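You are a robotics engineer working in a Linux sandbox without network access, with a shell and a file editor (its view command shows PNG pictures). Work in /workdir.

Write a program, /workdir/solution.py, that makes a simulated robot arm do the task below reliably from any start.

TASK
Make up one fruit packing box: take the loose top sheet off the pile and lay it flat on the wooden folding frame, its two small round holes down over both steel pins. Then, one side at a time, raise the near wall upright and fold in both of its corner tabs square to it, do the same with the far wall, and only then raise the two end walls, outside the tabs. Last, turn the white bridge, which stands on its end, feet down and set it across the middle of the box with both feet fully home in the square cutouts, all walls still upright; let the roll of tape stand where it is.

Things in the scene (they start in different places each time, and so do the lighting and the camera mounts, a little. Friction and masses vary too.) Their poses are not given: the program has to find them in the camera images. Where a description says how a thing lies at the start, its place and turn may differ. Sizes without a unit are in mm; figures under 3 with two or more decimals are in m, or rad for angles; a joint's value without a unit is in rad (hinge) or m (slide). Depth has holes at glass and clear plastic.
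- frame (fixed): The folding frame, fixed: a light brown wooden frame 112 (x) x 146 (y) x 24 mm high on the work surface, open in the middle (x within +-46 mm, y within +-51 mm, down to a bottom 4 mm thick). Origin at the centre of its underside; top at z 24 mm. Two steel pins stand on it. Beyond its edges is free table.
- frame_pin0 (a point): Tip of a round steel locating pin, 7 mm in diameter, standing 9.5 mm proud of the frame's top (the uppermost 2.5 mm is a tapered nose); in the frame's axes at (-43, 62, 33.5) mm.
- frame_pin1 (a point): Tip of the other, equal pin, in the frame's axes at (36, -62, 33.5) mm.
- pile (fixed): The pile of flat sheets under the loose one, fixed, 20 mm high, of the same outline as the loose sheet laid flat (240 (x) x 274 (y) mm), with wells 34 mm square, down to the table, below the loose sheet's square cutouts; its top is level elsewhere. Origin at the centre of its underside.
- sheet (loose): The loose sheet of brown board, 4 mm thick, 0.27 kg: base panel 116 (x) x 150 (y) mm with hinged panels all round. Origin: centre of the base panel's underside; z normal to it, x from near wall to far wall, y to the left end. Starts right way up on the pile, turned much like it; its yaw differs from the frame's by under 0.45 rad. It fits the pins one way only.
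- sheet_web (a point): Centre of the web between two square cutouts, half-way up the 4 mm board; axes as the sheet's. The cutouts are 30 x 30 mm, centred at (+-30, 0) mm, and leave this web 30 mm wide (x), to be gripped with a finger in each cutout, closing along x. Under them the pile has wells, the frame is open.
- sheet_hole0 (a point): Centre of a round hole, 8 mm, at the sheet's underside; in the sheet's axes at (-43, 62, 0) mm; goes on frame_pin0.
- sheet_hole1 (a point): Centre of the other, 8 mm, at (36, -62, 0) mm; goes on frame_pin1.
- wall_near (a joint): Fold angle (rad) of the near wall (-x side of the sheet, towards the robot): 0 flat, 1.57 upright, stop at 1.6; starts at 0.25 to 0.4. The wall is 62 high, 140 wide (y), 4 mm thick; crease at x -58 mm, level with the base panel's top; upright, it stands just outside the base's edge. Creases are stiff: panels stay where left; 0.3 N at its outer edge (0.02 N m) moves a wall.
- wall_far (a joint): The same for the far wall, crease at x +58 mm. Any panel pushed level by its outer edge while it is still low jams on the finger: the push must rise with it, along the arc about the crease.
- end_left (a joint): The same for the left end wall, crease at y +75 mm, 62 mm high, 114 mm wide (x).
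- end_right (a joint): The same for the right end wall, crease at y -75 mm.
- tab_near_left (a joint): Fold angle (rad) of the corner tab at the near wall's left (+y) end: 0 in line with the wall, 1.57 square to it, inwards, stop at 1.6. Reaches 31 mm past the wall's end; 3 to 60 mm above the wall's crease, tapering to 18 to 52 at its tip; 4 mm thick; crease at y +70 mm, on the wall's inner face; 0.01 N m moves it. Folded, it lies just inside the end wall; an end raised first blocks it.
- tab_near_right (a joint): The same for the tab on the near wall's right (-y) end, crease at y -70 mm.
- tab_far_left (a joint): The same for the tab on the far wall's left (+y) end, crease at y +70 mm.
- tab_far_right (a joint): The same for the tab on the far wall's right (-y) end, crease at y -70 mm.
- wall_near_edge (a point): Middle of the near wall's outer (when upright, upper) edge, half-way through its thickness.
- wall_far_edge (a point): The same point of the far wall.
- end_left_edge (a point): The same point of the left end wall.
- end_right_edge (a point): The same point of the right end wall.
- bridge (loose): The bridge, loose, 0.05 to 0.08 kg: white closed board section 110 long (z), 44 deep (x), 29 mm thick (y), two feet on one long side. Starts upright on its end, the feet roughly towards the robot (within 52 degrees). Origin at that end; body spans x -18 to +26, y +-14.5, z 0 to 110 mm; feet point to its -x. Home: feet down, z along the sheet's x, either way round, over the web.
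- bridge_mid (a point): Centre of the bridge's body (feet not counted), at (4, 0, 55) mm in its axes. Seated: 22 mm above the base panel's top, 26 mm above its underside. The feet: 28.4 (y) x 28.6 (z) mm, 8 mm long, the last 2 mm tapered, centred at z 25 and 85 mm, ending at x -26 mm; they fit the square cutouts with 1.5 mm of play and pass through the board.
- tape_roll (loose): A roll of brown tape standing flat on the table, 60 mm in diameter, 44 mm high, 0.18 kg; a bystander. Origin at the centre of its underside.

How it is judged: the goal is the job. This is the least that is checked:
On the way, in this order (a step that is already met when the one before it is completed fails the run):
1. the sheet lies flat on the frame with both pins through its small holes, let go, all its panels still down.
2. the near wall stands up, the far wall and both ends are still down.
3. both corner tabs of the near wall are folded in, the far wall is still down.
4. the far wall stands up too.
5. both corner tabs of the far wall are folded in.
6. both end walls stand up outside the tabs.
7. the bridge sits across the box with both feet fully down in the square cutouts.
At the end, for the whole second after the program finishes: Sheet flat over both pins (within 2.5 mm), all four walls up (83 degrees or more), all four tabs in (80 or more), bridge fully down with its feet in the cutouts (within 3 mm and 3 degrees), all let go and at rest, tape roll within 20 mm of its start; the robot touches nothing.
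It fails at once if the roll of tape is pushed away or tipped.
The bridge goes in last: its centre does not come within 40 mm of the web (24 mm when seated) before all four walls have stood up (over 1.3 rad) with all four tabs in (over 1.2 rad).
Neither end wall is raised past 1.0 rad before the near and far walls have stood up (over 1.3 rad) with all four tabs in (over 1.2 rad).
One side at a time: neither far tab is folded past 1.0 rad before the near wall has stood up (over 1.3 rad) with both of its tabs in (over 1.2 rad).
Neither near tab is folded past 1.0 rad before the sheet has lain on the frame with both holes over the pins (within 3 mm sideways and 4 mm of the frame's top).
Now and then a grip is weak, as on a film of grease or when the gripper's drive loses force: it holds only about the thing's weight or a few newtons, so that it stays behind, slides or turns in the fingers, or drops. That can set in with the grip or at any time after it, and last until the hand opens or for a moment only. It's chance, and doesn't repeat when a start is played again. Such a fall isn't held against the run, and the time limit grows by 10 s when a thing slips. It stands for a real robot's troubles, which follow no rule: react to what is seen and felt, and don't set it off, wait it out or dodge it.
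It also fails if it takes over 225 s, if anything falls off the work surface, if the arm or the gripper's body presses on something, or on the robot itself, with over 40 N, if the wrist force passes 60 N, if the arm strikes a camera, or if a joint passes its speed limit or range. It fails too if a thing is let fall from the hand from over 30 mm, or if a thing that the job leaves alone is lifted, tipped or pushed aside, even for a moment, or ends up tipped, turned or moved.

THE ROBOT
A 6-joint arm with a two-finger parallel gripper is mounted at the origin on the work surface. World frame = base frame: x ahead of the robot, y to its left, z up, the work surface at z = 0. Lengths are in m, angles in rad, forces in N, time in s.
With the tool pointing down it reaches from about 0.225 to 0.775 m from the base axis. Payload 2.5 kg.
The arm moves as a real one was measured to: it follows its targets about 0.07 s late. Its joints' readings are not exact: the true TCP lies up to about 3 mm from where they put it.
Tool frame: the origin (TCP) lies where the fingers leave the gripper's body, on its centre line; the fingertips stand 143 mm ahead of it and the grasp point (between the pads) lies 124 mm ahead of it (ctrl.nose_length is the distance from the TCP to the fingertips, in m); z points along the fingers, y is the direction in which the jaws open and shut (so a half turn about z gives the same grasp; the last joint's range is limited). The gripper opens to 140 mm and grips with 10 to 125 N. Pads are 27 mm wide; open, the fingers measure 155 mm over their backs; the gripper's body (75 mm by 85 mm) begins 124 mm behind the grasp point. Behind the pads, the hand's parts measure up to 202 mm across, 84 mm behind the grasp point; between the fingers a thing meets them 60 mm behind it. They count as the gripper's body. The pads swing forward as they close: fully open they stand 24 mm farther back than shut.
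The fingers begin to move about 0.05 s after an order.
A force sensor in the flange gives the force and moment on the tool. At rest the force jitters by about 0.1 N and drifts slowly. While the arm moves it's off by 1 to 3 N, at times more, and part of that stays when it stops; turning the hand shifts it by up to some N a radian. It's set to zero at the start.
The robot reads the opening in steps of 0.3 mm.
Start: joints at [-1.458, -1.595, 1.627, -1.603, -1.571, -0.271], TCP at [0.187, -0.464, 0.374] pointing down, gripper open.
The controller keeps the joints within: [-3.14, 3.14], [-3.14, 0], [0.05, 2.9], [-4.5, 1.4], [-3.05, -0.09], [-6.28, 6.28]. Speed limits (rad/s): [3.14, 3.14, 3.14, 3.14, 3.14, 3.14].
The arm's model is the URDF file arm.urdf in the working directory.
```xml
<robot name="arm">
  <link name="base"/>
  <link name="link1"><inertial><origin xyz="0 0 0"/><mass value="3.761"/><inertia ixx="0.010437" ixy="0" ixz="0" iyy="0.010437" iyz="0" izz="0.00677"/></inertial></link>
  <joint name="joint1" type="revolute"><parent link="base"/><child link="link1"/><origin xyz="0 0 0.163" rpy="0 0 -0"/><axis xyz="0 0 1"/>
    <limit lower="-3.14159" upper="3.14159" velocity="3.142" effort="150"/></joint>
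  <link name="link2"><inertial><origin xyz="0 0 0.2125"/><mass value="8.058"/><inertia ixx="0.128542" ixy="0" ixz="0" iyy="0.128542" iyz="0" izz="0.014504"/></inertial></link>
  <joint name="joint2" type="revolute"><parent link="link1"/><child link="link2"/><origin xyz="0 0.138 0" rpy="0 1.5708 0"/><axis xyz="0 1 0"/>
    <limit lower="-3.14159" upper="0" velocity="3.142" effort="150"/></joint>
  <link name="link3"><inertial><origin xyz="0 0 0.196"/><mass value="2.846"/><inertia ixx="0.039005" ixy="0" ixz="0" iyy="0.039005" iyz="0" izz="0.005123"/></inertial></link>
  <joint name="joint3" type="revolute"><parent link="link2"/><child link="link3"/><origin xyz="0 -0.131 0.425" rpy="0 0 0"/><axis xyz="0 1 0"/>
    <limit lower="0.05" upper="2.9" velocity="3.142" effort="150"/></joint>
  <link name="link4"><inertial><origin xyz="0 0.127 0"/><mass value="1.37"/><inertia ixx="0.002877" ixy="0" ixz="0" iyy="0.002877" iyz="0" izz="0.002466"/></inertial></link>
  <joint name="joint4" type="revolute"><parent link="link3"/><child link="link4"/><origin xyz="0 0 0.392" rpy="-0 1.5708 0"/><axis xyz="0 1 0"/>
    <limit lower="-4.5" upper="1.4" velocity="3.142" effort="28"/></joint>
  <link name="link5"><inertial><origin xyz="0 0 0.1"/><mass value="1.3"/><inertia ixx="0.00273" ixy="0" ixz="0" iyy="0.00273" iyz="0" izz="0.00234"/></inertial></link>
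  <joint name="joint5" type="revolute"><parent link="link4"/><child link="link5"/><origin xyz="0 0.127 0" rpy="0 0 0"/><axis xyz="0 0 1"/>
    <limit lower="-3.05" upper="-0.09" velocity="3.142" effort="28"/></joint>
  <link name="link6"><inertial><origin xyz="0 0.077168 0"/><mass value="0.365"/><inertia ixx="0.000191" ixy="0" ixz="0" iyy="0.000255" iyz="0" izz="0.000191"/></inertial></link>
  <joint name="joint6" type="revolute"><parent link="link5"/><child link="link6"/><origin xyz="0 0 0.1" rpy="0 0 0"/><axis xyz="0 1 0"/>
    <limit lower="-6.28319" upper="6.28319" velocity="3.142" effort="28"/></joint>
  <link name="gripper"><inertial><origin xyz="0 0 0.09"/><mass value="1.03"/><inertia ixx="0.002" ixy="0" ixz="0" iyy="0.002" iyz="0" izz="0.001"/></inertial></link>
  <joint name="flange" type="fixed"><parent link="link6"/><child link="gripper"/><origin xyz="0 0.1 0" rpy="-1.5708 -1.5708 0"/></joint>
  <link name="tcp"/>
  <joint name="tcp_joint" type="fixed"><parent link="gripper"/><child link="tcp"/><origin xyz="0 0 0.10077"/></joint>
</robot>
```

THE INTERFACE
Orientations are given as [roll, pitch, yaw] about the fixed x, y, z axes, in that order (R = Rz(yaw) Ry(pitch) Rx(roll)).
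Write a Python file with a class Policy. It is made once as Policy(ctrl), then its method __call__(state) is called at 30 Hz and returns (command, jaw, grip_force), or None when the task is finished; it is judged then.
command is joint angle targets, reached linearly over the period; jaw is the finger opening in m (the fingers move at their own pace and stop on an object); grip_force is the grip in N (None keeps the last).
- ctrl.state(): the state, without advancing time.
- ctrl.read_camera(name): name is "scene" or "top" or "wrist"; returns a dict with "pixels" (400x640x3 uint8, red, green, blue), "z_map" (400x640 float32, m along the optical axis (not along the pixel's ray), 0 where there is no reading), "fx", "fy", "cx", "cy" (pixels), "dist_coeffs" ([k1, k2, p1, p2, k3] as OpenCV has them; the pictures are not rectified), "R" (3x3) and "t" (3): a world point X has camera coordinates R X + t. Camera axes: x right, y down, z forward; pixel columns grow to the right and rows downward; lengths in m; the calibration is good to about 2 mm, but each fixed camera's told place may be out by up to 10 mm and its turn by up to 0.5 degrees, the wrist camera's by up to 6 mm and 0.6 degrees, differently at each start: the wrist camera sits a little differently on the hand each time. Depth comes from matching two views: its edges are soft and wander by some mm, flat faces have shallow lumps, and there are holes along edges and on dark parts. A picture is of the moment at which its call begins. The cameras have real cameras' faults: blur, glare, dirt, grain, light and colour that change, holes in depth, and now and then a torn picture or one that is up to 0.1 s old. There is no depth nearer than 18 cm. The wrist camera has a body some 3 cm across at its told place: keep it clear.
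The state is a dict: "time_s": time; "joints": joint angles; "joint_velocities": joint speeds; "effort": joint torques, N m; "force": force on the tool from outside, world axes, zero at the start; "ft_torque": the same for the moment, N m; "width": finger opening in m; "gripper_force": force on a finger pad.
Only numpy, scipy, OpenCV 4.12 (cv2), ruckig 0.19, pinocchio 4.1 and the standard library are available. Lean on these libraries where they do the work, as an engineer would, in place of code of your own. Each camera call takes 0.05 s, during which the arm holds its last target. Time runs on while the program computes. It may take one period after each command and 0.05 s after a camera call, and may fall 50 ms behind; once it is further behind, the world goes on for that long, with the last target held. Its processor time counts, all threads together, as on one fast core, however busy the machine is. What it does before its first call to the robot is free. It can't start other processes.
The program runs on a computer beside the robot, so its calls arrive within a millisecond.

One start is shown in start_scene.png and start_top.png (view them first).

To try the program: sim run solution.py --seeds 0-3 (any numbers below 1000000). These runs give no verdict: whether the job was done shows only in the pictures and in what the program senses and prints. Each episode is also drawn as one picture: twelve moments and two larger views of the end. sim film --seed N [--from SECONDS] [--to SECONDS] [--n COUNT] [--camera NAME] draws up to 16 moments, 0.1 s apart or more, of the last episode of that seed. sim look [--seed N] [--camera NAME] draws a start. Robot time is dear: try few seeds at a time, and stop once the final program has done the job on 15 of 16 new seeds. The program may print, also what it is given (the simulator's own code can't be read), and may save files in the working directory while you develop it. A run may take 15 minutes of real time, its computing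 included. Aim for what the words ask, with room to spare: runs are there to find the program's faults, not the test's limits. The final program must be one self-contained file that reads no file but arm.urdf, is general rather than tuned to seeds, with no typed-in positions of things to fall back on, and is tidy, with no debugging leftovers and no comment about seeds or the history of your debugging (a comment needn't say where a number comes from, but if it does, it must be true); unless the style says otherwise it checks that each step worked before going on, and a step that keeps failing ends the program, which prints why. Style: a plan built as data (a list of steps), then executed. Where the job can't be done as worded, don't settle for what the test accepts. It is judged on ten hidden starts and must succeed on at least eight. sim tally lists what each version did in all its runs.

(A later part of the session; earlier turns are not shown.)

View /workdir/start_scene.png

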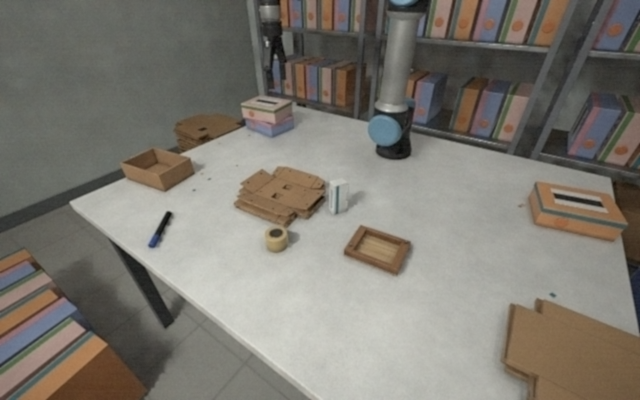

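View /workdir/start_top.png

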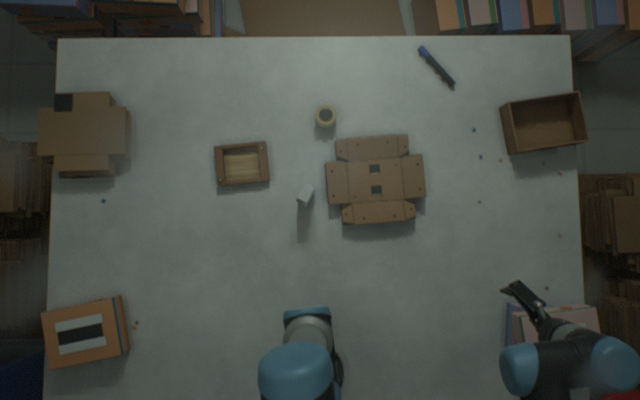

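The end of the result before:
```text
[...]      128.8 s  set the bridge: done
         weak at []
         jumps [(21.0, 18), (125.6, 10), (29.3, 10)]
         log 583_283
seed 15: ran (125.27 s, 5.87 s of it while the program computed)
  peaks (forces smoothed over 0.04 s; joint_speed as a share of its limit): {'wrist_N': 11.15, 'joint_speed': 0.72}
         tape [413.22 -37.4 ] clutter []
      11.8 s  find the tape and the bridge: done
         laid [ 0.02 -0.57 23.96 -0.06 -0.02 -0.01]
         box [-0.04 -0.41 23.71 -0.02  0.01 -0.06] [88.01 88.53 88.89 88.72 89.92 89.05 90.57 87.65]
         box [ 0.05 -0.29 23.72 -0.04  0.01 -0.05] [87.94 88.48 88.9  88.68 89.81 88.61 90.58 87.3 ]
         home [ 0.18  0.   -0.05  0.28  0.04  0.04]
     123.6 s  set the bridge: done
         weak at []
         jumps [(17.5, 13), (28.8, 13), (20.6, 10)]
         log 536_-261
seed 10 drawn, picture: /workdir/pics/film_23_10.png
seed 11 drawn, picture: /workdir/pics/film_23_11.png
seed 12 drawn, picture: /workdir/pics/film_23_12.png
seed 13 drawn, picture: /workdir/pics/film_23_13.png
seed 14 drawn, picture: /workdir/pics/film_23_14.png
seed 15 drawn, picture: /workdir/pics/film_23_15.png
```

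```bash
cd /workdir; (cat dev/traced.py dev/inject.py; echo 'DROPS={1:.5,4:.8}') > dev/drop.py; sim run dev/drop.py --seeds 9 | cut -c1-170;  (cat dev/traced.py dev/inject.py; echo 'DROPS={1:.85,3:.3}') > dev/drop.py; sim run dev/drop.py --seeds 16 | cut -c1-170
```

```bash
cd /workdir; cat src/50_job.py | head -420
```

```text
seed 9: ran (167.67 s, 7.92 s of it while the program computed)
  peaks (forces smoothed over 0.04 s; joint_speed as a share of its limit): {'wrist_N': 11.77, 'joint_speed': 0.72}
  printed:
       0.6 s  survey the table: done
         calib [-3.54 -1.6   3.36 -5.62 -1.51 -4.18 -4.01 -0.67 -0.4  -5.46  5.67] worst [0.72 2.47 1.09 0.32 0.11 1.06]
       8.8 s  find the frame: done
         tape [413.29  22.79] clutter []
         bridge [657.32  36.54  54.94] [-1. -0. -0.]
      12.2 s  find the tape and the bridge: done
         on pile [ 573.45 -231.83   -0.06   -0.19   -0.22   11.8 ] [-3.82 -2.43 20.   -0.    0.   -3.05] [ 0.37  0.4   0.37  0.3  -0.    0.01 -0.    0.01]
      14.4 s  find the sheet: done
      14.4 s  make room round the frame: done
         feel 18.5 False tipz 13.9
         feel 20.0 False tipz 7.0
         grasp 20.3 0.02987 11.341669868797908
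         in hand 21.7 [ -0.26   0.1  129.85] [ 0. -0. -1.] 36
         INJECT 23.6 [ 0.58 -0.01  0.26]
      25.1 s  lay the sheet on the pins, try 1: the sheet slipped out of the fingers
         fallen [585.99  55.21  20.99  12.65  -5.16  -1.97] [ 0.86  0.07  0.    0.23  0.01  0.23  0.01 -0.  ]
         feel 35.8 False tipz 15.1
         feel 36.7 False tipz 8.3
         grasp 37.1 0.029 13.743687719106674
         in hand 38.5 [  0.1   -0.03 129.56] [-0. -0. -1.] 36
         in hand 42.2 [  0.06   0.08 129.56] [-0.  0. -1.] 36
         feel 45.1 True tipz 11.0
         laid [ 0.16 -0.13 24.   -0.04 -0.05 -0.06]
      47.2 s  lay the sheet on the pins: done
         tape [413.31  22.68] clutter []
         bridge [699.16  96.02  14.45] [0.   1.   0.01]
         grasp 55.3 0.04263 35.886415243148804
         picked slant 0
         feel 60.8 True tipz 6.1
         bridge [414.67 434.4   14.85] [0.   1.   0.01]
         laid [ 0.13 -0.12 24.01 -0.01 -0.04 -0.06]
      69.6 s  put right what a fall has upset: done
          wall_near 88.3
      77.1 s  fold wall_near: done
          tab_near_left 88.4
      83.3 s  fold tab_near_left: done
          tab_near_right 88.4
      90.2 s  fold tab_near_right: done
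          wall_far 88.5
      97.7 s  fold wall_far: done
          tab_far_left 88.5
     106.7 s  fold tab_far_left: done
          tab_far_right 87.9
     116.2 s  fold tab_far_right: done
          end_right 88.7
     123.6 s  fold end_right: done
          end_left 89.0
     134.7 s  fold end_left: done
         box [-0.74 -0.44 23.74 -0.01  0.   -0.03] [88.01 87.51 88.64 89.08 89.07 90.24 88.57 89.07]
     136.4 s  square the box: done
         bridge [414.06 434.44  14.33] [0.01 1.   0.01]
         grasp 141.2 0.10846 39.54845130443573
         picked slant 45
         INJECT 145.8 [0.37 0.46 0.22]
     147.4 s  set the bridge, try 1: the bridge slipped out of the fingers
         bridge [404.36 424.39  30.08] [ 0.01 -0.01  1.  ]
         grasp 154.3 0.02784 34.433446526527405
         picked slant 0
         in hand 158.2 [  1.12   0.15 138.91] [-0.    0.01 -1.  ] 42
         in hand 160.8 [  1.07   0.34 138.96] [-0. -0. -1.] 42
         feel 163.1 True tipz 46.6
         box [-0.73 -0.49 23.75 -0.04  0.03 -0.02] [87.84 87.6  88.66 89.09 89.06 90.45 88.6  89.06]
         home [ 0.21 -0.33 -0.02  0.04  0.02 -0.18]
     166.0 s  set the bridge: done
         fits 0.995 0.993 0.996 0.993 0.978 0.968 0.991 0.989 0.763 0.969 0.596 0.995 0.993 0.975 0.972 0.989 0.978 0.984 0.988 0.985 0.987 0.991 0.987 0.982 0.989 0.988 
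         weak at [(23.6, 0), (145.8, 0), (155.4, 9), (155.4, 6)]
         jumps [(20.6, 14), (44.9, 13), (162.9, 10)]
         log 518_180
seed 9 drawn, picture: /workdir/pics/film_24_9.png
1 run
seed 16: stopped at 119.08 s: the force at the wrist passed 60 N (119.08 s, 5.22 s of it while the program computed)
  peaks (forces smoothed over 0.04 s; joint_speed as a share of its limit): {'wrist_N': 60.21, 'joint_speed': 0.72}
  printed:
       0.6 s  survey the table: done
         calib [-0.37 -3.67  2.66  3.05 -1.69 -7.   -1.13  4.11  0.78 -5.37  8.56] worst [0.56 0.76 0.93 0.36 0.18 1.82]
       8.8 s  find the frame: done
         tape [694.8   -8.01] clutter []
         bridge [487.63  51.    55.15] [-1.   -0.03 -0.01]
      12.2 s  find the tape and the bridge: done
         on pile [ 574.02 -206.62   -0.33   -0.2    -0.26   13.03] [ 5.91 -5.95 20.    0.    0.   -1.96] [ 0.35  0.39  0.4   0.35 -0.    0.03  0.   -0.01]
      14.4 s  find the sheet: done
      14.4 s  make room round the frame: done
         feel 17.9 True tipz 20.9
         feel 20.2 False tipz 6.8
         grasp 20.6 0.02929 12.516086250543594
         in hand 21.9 [ -1.17  -0.05 129.37] [ 0. -0. -1.] 36
         INJECT 24.1 [0.59 0.17 0.26]
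      25.4 s  lay the sheet on the pins, try 1: the sheet slipped out of the fingers
         fallen [579.88 207.3   32.47  -3.87   4.38  -2.94] [ 0.    0.    0.21 -0.    0.01  0.02  0.01 -0.01]
         feel 31.9 False tipz 26.5
         feel 32.8 False tipz 19.5
         grasp 33.2 0.029 13.496006727218628
         in hand 34.5 [ -0.03  -0.05 129.34] [-0.  0. -1.] 36
         in hand 37.7 [ -0.06  -0.04 129.33] [-0.  0. -1.] 36
         feel 40.5 True tipz 11.3
         laid [ 0.25 -0.49 23.92 -0.04 -0.06 -0.17]
      42.7 s  lay the sheet on the pins: done
      42.7 s  put right what a fall has upset: done
          wall_near 87.8
      50.3 s  fold wall_near: done
          tab_near_left 86.3
      56.5 s  fold tab_near_left: done
          tab_near_right 87.0
      63.4 s  fold tab_near_right: done
          wall_far 87.8
      71.1 s  fold wall_far: done
          tab_far_left 86.5
      80.3 s  fold tab_far_left: done
          tab_far_right 86.9
      89.7 s  fold tab_far_right: done
          end_right 88.4
      97.9 s  fold end_right: done
          end_left 87.7
     108.9 s  fold end_left: done
         box [-0.41  0.36 24.32 -0.   -0.05  0.02] [87.23 86.65 88.87 87.61 88.15 88.28 88.22 87.67]
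     110.7 s  square the box: done
         bridge [487.24  51.53  55.34] [-1.   -0.01 -0.01]
         grasp 116.6 0.02813 34.59324538707733
         picked slant 45
         INJECT 118.7 [0.51 0.08 0.23]
seed 16 drawn, picture: /workdir/pics/film_25_16.png
1 run
```

```text
# ---------------------------------------------------------------- the job

ORIGIN = np.eye(4)
WORK_CENTRE, WORK_RADIUS = np.array([0.5, 0.0]), 0.42      # what the arm reaches ahead of it
FIRM_GRIP, LIGHT_GRIP = 35.0, 12.0
FINGER_DEPTH = 13 * MM                                     # fingertips below the sheet's underside
BRIDGE_HOVER = 75 * MM                                     # the hand waits this far above a grasp
SET_DOWN_HOVER = 55 * MM                                   # the bridge is brought this far above its place
FIRST_LIFT = 22 * MM                                       # a grip is checked at this height
RAISED = 0.48                                              # a wall above this angle is no longer down
SEARCH_RING = [(0.0, 0.0)] + [(r * np.cos(a), r * np.sin(a)) for r, n in ((1.3 * MM, 4), (2.4 * MM, 6))
                              for a in np.pi / 2 + np.arange(n) * 2 * np.pi / n]


# What is in the fingers: its name, its pose in the tool's axes, and the TCP pose at which to put it down in need.
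Load = namedtuple("Load", "name in_hand refuge")


def wrap(angle):
    return (angle + np.pi) % (2 * np.pi) - np.pi


def spheres_over(parts):
    """Small spheres on the parts' corners and between them."""
    points = [apply(pose, (a + b) / 2) for pose, prisms in parts for prism in prisms
              for a, b in itertools.combinations_with_replacement(prism.corners[::1 if len(prisms) < 4 else 3], 2)]
    points = np.unique(np.round(np.array(points) / 0.012), axis=0) * 0.012
    return np.c_[points, np.full(len(points), 6 * MM)]


# The TCP poses that fold a panel: coming in, pushing, and drawing away.
Stroke = namedtuple("Stroke", "approach push leave")


def wall_stroke(sheet, folds, name, goal, along, lean):
    """TCP poses that raise a wall with the side of the shut fingers, leaning outwards at first.

    The fingers keep to the arc of the wall's outer edge and slide up past it as they go,
    so that friction helps to lift the wall."""
    crease, start = crease_pose(sheet, folds, name) @ shift(y=along), folds[name]
    edge = [WALL_HEIGHT, 0, -BOARD]

    def pose(angle, overlap, gap):
        slant = min(lean, (np.pi / 2 - angle) / 2)
        contact = crease @ shift(*apply(turn(y=-angle), edge)) @ turn(y=slant)
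        return hand_at(contact @ shift(PAD_HALF_WIDTH + gap, 0, -overlap) @ turn(y=np.pi))

    room = apply(crease @ turn(y=-start), edge)[2] - 8 * MM - 2 * PAD_HALF_WIDTH * np.sin(lean)
    first = np.clip(room, 11 * MM, 26 * MM)
    push = [pose(start + (goal - start) * s, 10 * MM + (first - 10 * MM) * (1 - s) ** 2,
                 1.0 * MM * max(1 - 8 * s, 0)) for s in np.linspace(0, 1, 25)]
    return Stroke([pose(start, -30 * MM, 5 * MM), pose(start, first, 5 * MM)], push,
                  [pose(goal, 10 * MM, 3 * MM), pose(goal, -25 * MM, 5 * MM)])


def tab_stroke(sheet, folds, name, goal, radius, lean):
    """TCP poses that fold a tab in with a corner of the shut fingers, which turn with the tab."""
    crease, start = crease_pose(sheet, folds, name), folds[name]
    up = np.sign(crease[2, 1])

    def pose(angle, gap, height=0.0):
        panel = crease @ turn(y=-angle)
        contact = apply(panel, [radius, up * (height - 4 * MM), -BOARD - gap])
        hand = flat(*contact, np.arctan2(panel[1, 2], panel[0, 2])) @ turn(y=-lean) @ turn(z=-up * 12 * DEG)
        return hand_at(hand @ shift(-PAD_HALF_WIDTH, -up * PAD_THICKNESS) @ POINT_DOWN)

    push = [pose(angle, 0) for angle in np.linspace(start, goal, 19)]
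    return Stroke([pose(start, 8 * MM, 60 * MM), pose(start, 8 * MM)], push,
                  [pose(goal, 4 * MM), pose(goal, 6 * MM, 60 * MM)])


def press_stroke(sheet, folds, name, goal):
    """TCP poses that press a wall back down with the tip of the shut fingers on its inner face."""
    crease, start = crease_pose(sheet, folds, name), folds[name]

    def pose(angle, gap, height=0.0):
        contact = apply(turn(y=-angle), [50 * MM, 0, gap])
        return hand_at(crease @ shift(*contact) @ shift(-PAD_HALF_WIDTH, 0, height) @ turn(y=np.pi))

    push = [pose(angle, 0) for angle in np.linspace(start, goal, 10)]
    return Stroke([pose(start, 8 * MM, 45 * MM), pose(start, 8 * MM)], push, [pose(goal, 0, 50 * MM)])


# A hold on the bridge: the TCP pose in its axes, the width gripped, how much wider the fingers open,
# the hand's slant from the vertical at the pick, and the bridge's axis that is up when it is set down.
Grasp = namedtuple("Grasp", "pose width spare slant new_up")


def up_axis(bridge):
    """The bridge's own axis that points up."""
    up = bridge[2, :3]
    return np.sign(up) * (np.abs(up) == np.abs(up).max())


def bridge_grasp(closing, up, new_up, slant):
    """The pads cover the bridge's centre if they can, clear of the table and with the bridge clear of the knuckles."""
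    approach = -np.cos(slant) * up - np.sin(slant) * new_up
    across, width = np.cross(closing, approach), 2 * np.abs(closing) @ BRIDGE_HALF
    past_centre = [9 * MM, tip_reach(width) - 74 * MM - np.abs(approach) @ BRIDGE_HALF]
    past_centre += [(np.abs(axis) @ BRIDGE_HALF - 5 * MM - PAD_HALF_WIDTH * abs(across @ axis)) / -(approach @ axis)
                    for axis in (up, new_up)]
    tips = np.eye(4)
    tips[:3, :3] = np.c_[across, closing, approach]
    spare = 24 * MM if width < 0.1 else 16 * MM
    return Grasp(hand_at(tips @ shift(z=min(past_centre)), width), width, spare, slant, new_up)


def turning_grasps(up):
    """Slanted holds for a quarter turn: from its back on to an end, from an end or a side on to its feet."""
    x, _, z = np.eye(3)
    return [bridge_grasp(side * np.cross(up, new_up), up, new_up, slant * DEG)
            for slant in (45, 38, 30, 23) for new_up in ([x, -x] if up[2] else [z]) for side in (1, -1)]


def upright_grasps(up):
    """Holds from straight above."""
    return [bridge_grasp(side * axis, up, up, 0.0) for axis in np.eye(3)[1:] if not axis @ up for side in (1, -1)]


class Job:
    """What is known of the things, and the actions and checks that the plan is made of."""

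    def __init__(self, robot):
        self.robot, self.arm = robot, robot.arm
        self.frame = self.pile = self.sheet = self.tape = self.bridge = None
        self.folds = dict(FRESH_FOLDS)
        self.clutter = []
        self.load = None
        self.things_disturbed = False

    def scene(self, *left_out):
        things = {"table": [(self.frame, TABLE)], "frame": [(self.frame, FRAME)], "pile": [(self.pile, PILE)],
                  "tape": [(self.tape, TAPE)], "bridge": bridge_parts(self.bridge),
                  "sheet": sheet_parts(self.sheet, self.folds), "clutter": [(ORIGIN, self.clutter)]}
        return [part for name, parts in things.items() if name not in left_out for part in parts]

    @property
    def sheet_goal(self):
        return self.frame @ shift(z=FRAME_TOP)

    def nearest_yaw(self, yaw, period=np.pi):
        """Of the yaws a whole number of periods apart, the one that the hand is nearest to."""
        return yaw + period * np.round(wrap(yaw_of(self.robot.pose) - yaw) / period)

    # -------- finding things

    def survey(self):
        """Rough places of all things, from the top camera."""
        yield from self.robot.look(1)
        cloud = (yield from self.robot.shoot("top", 3)).cloud()
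        cloud = levelled(cloud[np.linalg.norm(cloud[:, :2] - WORK_CENTRE, axis=1) < WORK_RADIUS + 0.35])
        yaws = np.arange(-0.9, 0.91, 0.06)
        on_pile = shift(z=PILE_TOP)
        standing = BRIDGE_RESTS["end"]
        for name, parts, turns in (("pile", [(ORIGIN, PILE)] + sheet_parts(on_pile, self.folds), yaws),
                                   ("bridge", bridge_parts(standing), np.arange(-1.2, 1.21, 0.15)),
                                   ("frame", [(ORIGIN, FRAME)], yaws), ("tape", [(ORIGIN, TAPE)], [0.0])):
            match = search(cloud, parts, turns, WORK_CENTRE, WORK_RADIUS)
            if match.score > 0.55:
                raise Setback(f"the top camera does not show the {name}")
            setattr(self, name, match.pose)
            near = np.flatnonzero(np.linalg.norm(cloud[:, :2] - match.pose[:2, 3], axis=1) < 0.2)
            cloud[near[distance_to(parts, apply(inv(match.pose), cloud[near])) < 15 * MM], 2] = 0
        self.clutter = boxes_round_clutter(cloud)
        self.sheet, self.bridge = self.pile @ on_pile, self.bridge @ standing

    def calibrate(self):
        """Find the frame and the wrist camera's true place on the hand, from views all round the frame."""
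        robot, rough, place, sightings = self.robot, self.frame, self.frame, []
        for yaw, aside in ((-90, 0), (0, 0.06), (0, -0.06), (90, 0)):
            view = yield from robot.look_at(place[:3, 3], yaw_of(place) + yaw * DEG, 0.30, self.scene(),
                                            aside=aside, ahead=0.025)
            yaws = yaw_of(place) + np.arange(-0.18, 0.19, 0.06)
            guess = search(levelled(view.cloud()), [(ORIGIN, FRAME)], yaws, place[:2, 3], 0.04).pose
            pose, agreement = fit_pose(view, guess, lambda p: [(p, FRAME), (p, TABLE)], [], margin=50)
            if agreement < 0.9:
                raise Setback("the frame does not fit its picture")
            sightings.append((view.pose @ inv(robot.mount), inv(view.pose) @ pose))
            place = flat(*pose[:2, 3], 0, yaw_of(pose))

        def frame_at(values):
            return place @ nudge(np.r_[values[6:8], 0, values[8:]])

        def errors(values):
            mount = robot.mount @ nudge(values)
            misses = [as_six(inv(frame_at(values)) @ hand @ mount @ seen) / ([0.2 * MM] * 3 + [0.1 * DEG] * 3)
                      for hand, seen in sightings]
            return np.r_[np.ravel(misses), values[:6] / ([5 * MM] * 3 + [0.5 * DEG] * 3)]

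        result = least_squares(errors, np.zeros(11), x_scale=1e-3)
        if np.abs(result.fun).max() > 12:
            raise Setback("the views of the frame disagree")
        robot.mount, self.frame = robot.mount @ nudge(result.x), frame_at(result.x)
        top_camera_error = shift(*self.frame[:2, 3] - rough[:2, 3])
        for name in ("pile", "sheet", "tape", "bridge"):
            setattr(self, name, top_camera_error @ getattr(self, name))

    def find_tape(self):
        view = yield from self.robot.look_at(self.tape[:3, 3], yaw_of(self.robot.pose), 0.39, self.scene())
        match = search(levelled(view.cloud()), [(ORIGIN, TAPE)], [0.0], self.tape[:2, 3], 0.025)
        if match.score > 0.55:
            raise Setback("the tape roll is not where it was")
        found = fit(view, lambda v: [(match.pose @ shift(*v), TAPE)], [3 * MM] * 3, self.scene("tape"))
        self.tape = match.pose @ shift(*found.values[:2])

    def spot_bridge(self, view):
        """The bridge's pose in the view, whichever face it rests on; None if it is not there."""
        backdrop = self.scene("bridge")
        guesses = [self.bridge]
        patches = blobs(view, stray_mask(view, backdrop, 8 * MM))
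        for points in sorted(patches, key=lambda p: np.linalg.norm(p[:, :2].mean(0) - self.bridge[:2, 3]))[:2]:
            top = np.percentile(points[:, 2], 90)
            centre, _, degrees = cv2.minAreaRect((points[points[:, 2] > top - 15 * MM, :2] / MM).astype(np.float32))
            for rest, quarter in itertools.product(BRIDGE_RESTS.values(), range(4)):
                floor = top - corners_of([(rest, BRIDGE)])[:, 2].max()
                if floor > -12 * MM:
                    guesses.append(flat(*np.array(centre) * MM, floor, (degrees + 90 * quarter) * DEG) @ rest)
        fits = [fit_pose(view, guess, bridge_parts, backdrop, strides=COARSE) for guess in guesses]
        poses = [pose for pose, agreement in fits if agreement > 0.6]
        if poses:
            best = poses[int(np.argmin(mismatches(view, map(bridge_parts, poses), backdrop)))]
            pose, agreement = fit_pose(view, best, bridge_parts, backdrop)
            if agreement > 0.85:
                return pose
        return None

    def find_bridge(self):
        """Look where the bridge was last known and, if it is not there, all round from higher up."""
        point, yaw = np.r_[self.bridge[:2, 3], 0], yaw_of(self.robot.pose)
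        for swing, distance, ahead in ((0, 0.39, 0.02), (np.pi / 2, 0.52, 0.0), (-np.pi / 2, 0.52, 0.0)):
            view = yield from self.robot.look_at(point, yaw + swing, distance, self.scene(), ahead)
            pose = self.spot_bridge(view)
            if pose is not None:
                moved = np.linalg.norm(pose[:2, 3] - point[:2])
                self.bridge = pose
                if moved > 0.05:
                    view = yield from self.robot.look_at(np.r_[pose[:2, 3], 0], yaw + swing, 0.39, self.scene())
                    pose = self.spot_bridge(view)
                    self.bridge = self.bridge if pose is None else pose
                return
        raise Setback("the bridge is not to be found")

    def fit_sheet(self, view, free_folds, backdrop, with_pile=False, **options):
        """Fit the sheet's pose and the named folds, and the pile under it if asked; returns the agreement."""
        def unpack(values):
            folds = dict(self.folds, **{name: self.folds[name] + v for name, v in zip(free_folds, values[6:])})
            move = nudge(values)
            pile = self.pile
            if with_pile:
                pile = self.sheet @ move @ inv(self.sheet) @ pile @ flat(*values[-3:-1], 0, values[-1])
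            return self.sheet @ move, folds, pile

        def model(values):
            sheet, folds, pile = unpack(values)
            return sheet_parts(sheet, folds) + ([(pile, PILE), (pile, TABLE)] if with_pile else [])

        spread = LOOSE + [0.1] * len(free_folds) + ([0.01, 0.01, 0.1] if with_pile else [])
        found = fit(view, model, spread, backdrop, **options)
        if found.agreement > 0.8:
            self.sheet, self.folds, self.pile = unpack(found.values)
        return found.agreement

    def view_sheet(self, distance=0.33):
        yaw = self.nearest_yaw(yaw_of(self.sheet) + np.pi / 2)
        return (yield from self.robot.look_at(self.sheet[:3, 3], yaw, distance, self.scene(), ahead=0.05))

    def read_folds(self, view):
        """Take up any fold that is far from what it was thought to be."""
        cloud = view.cloud()[::2]
        cloud = cloud[distance_to(bridge_parts(self.bridge), cloud) > 3 * MM]
        for name in PANELS:
            angle = measure_fold(cloud, self.sheet, self.folds, name)
            if angle is not None and abs(angle - self.folds[name]) > 5 * DEG:
                self.folds[name] = angle

    def refit_sheet(self, view, backdrop):
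        """Fit the sheet and all its folds, which may have changed; returns whether it fits."""
        if self.fit_sheet(view, list(PANELS), backdrop) > 0.97:
            return True
        self.read_folds(view)
        return self.fit_sheet(view, list(PANELS), backdrop) > 0.85

    def find_sheet_on_pile(self):
        view = yield from self.view_sheet()
        for _ in range(2):
            if self.fit_sheet(view, list(PANELS), [], with_pile=True) < 0.85:
                raise Setback("the sheet does not fit its picture")
        pile, cover = self.pile, [(self.sheet, BASE), (self.pile, TABLE)]
        x, y, yaw = fit(view, lambda v: [(pile @ flat(v[0], v[1], 0, v[2]), WELLS)], [3 * MM, 3 * MM, 0.04],
                        cover, margin=0).values
        self.pile = pile @ flat(x, y, 0, yaw)

    def find_fallen_sheet(self):
        """Find the sheet wherever it has come to lie."""
        backdrop = self.scene("sheet", "bridge")
        view = yield from self.view_sheet(0.36)
        if self.fit_sheet(view, list(PANELS), backdrop) > 0.95:
            return
        self.things_disturbed = True
        view = yield from self.view_sheet(0.46)
        cloud, stray = view.cloud(), stray_mask(view, backdrop, 2.5 * MM)[view.depth > 0]
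        yaws = yaw_of(self.sheet) + np.arange(-0.8, 0.81, 0.05)
        outline = search(np.c_[cloud[:, :2], stray * PILE_TOP], [(ORIGIN, PILE)], yaws, self.sheet[:2, 3], 0.15).pose
        base = apply(inv(outline), cloud[stray])
        base = base[(np.abs(base[:, :2]) < (0.045, 0.06)).all(1)]
        if len(base) < 200:
            raise Setback("the sheet is not to be found")
        slope_x, slope_y, top = np.linalg.lstsq(np.c_[base[:, :2], np.ones(len(base))], base[:, 2], rcond=None)[0]
        self.sheet = outline @ shift(z=top) @ turn(np.arctan(slope_y), -np.arctan(slope_x)) @ shift(z=-BOARD)
        self.read_folds(view)
        self.refit_sheet(view, backdrop)
        if not self.refit_sheet((yield from self.view_sheet()), backdrop):
            raise Setback("the fallen sheet does not fit its picture")

    def find_disturbed_things(self):
        """A falling sheet may have knocked the bridge over or shifted the tape."""
        if self.things_disturbed:
            yield from self.find_tape()
            yield from self.find_bridge()
            yield from self.make_room()
            self.things_disturbed = False

    # -------- holding things

    def take(self, name, width, force):
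        """Grip a thing, lift it clear, and make sure that the grip holds."""
        robot = self.robot
        yield from robot.grasp(width, force)
        self.load = Load(name, inv(robot.pose) @ getattr(self, name), robot.pose)
        yield from robot.lift(FIRST_LIFT, 0.08, limit=32.0)
        robot.grip = FIRM_GRIP
        yield from robot.wait(0.15)
        self.require_hold(firm=True)

    def require_hold(self, firm=False):
        if self.robot.lost_at is not None:
            raise Setback(f"the {self.load.name} slipped out of the fingers")
        if firm and self.robot.grip_is_weak:
            raise Setback(f"the grip on the {self.load.name} has gone weak")

    def parts_of(self, name, pose):
        return sheet_parts(pose, self.folds) if name == "sheet" else bridge_parts(pose)

    def carry(self, place):
        """Bring the held thing to a pose in the open."""
        name, in_hand, _ = self.load
        yield from self.robot.travel(place @ inv(in_hand), self.scene(name), speed=1.2,
                                     load=spheres_over(self.parts_of(name, in_hand)))
        self.require_hold()

    def see_load(self):
        """Measure how the held thing sits in the fingers; it may have slid or swung."""
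        robot, (name, in_hand, _) = self.robot, self.load
        view = yield from robot.look()
        self.require_hold()
        hand, backdrop = view.pose @ inv(robot.mount), self.scene(name)
        pads, fits = hand @ shift(z=NOSE - 12 * MM), []
        for slide, swing in itertools.product((0, 12 * MM), np.array([0, 12, -12, 28, -28]) * DEG):
            guess = shift(z=-slide) @ pads @ turn(y=swing) @ inv(pads) @ hand @ in_hand
            fits.append(fit_pose(view, guess, lambda pose: self.parts_of(name, pose), backdrop))
            if fits[-1][1] > 0.93:
                break
        pose, agreement = max(fits, key=lambda found: found[1])
        if agreement < 0.8:
            raise Setback(f"the {name} is not in the fingers as it should be")
        self.load = self.load._replace(in_hand=inv(hand) @ pose)
        if tilt_of(inv(in_hand) @ self.load.in_hand) > 22 * DEG:
            raise Setback(f"the {name} has turned in the fingers")

    def seat(self, goal, start):
        """Lower the held thing from start above its goal until it is home, searching round if it is blocked."""
        robot = self.robot
        for offset in SEARCH_RING:
            home = goal @ shift(*offset) @ inv(self.load.in_hand)
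            yield from robot.line(shift(z=start) @ home, 0.06)
            yield from robot.feel(start + 1.5 * MM, limit=4.5)
            self.require_hold()
            if robot.sensed_pose[2, 3] - home[2, 3] < 2.5 * MM:
                return
            yield from robot.lift(home[2, 3] + start - robot.pose[2, 3], 0.05)
            yield from self.see_load()
        raise Setback(f"the {self.load.name} does not go home")

    def let_go(self, spare, back):
        """Open the fingers by spare and draw them back; the thing is noted as lying where it was let go or lost."""
        robot, (name, in_hand, _) = self.robot, self.load
        pose = (robot.pose if robot.lost_at is None else robot.lost_at) @ in_hand
        if robot.lost_at is not None:
            pose[2, 3] = min(pose[2, 3], FRAME_TOP if name == "sheet" else BRIDGE_HALF[0])
        setattr(self, name, pose)
        self.load = None
        yield from robot.release(min(robot.held_width + spare, JAW_OPEN))
        yield from robot.line(robot.pose @ shift(z=-back) if name == "sheet" else shift(z=back) @ robot.pose, 0.15)

    def free_hand(self):
        """After a setback: put down whatever is still in the fingers, and rise clear."""
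        robot = self.robot
        if self.load and robot.lost_at is None:
            refuge = self.load.refuge
            if np.linalg.norm(robot.pose[:2, 3] - refuge[:2, 3]) > 0.04:
                yield from self.carry(shift(z=45 * MM) @ refuge @ self.load.in_hand)
            yield from robot.feel(robot.pose[2, 3] - refuge[2, 3], speed=0.012)
        if self.load:
            yield from self.let_go(12 * MM if self.load.name == "sheet" else 24 * MM, 40 * MM)
        elif robot.jaw == 0 and robot.state["width"] > 5 * MM:
            yield from robot.release(min(robot.state["width"] + 8 * MM, JAW_OPEN))
        tips = (robot.pose @ shift(z=NOSE))[2, 3]
        if tips < 0.13:
            yield from robot.lift(0.13 - tips)

    # -------- the sheet

    def grip_pose(self, base, depth, jaw):
        """TCP pose with the fingertips depth below the middle of base, closing along its x."""
        side = self.nearest_yaw(yaw_of(base) + np.pi / 2) - yaw_of(base)
        return hand_at(base @ shift(z=-depth) @ turn(z=side) @ POINT_DOWN, jaw)

    def pick_sheet(self):
        robot, jaw = self.robot, WEB + 6 * MM
        yield from robot.travel(self.grip_pose(self.sheet, -40 * MM, jaw), self.scene(), jaw)
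```

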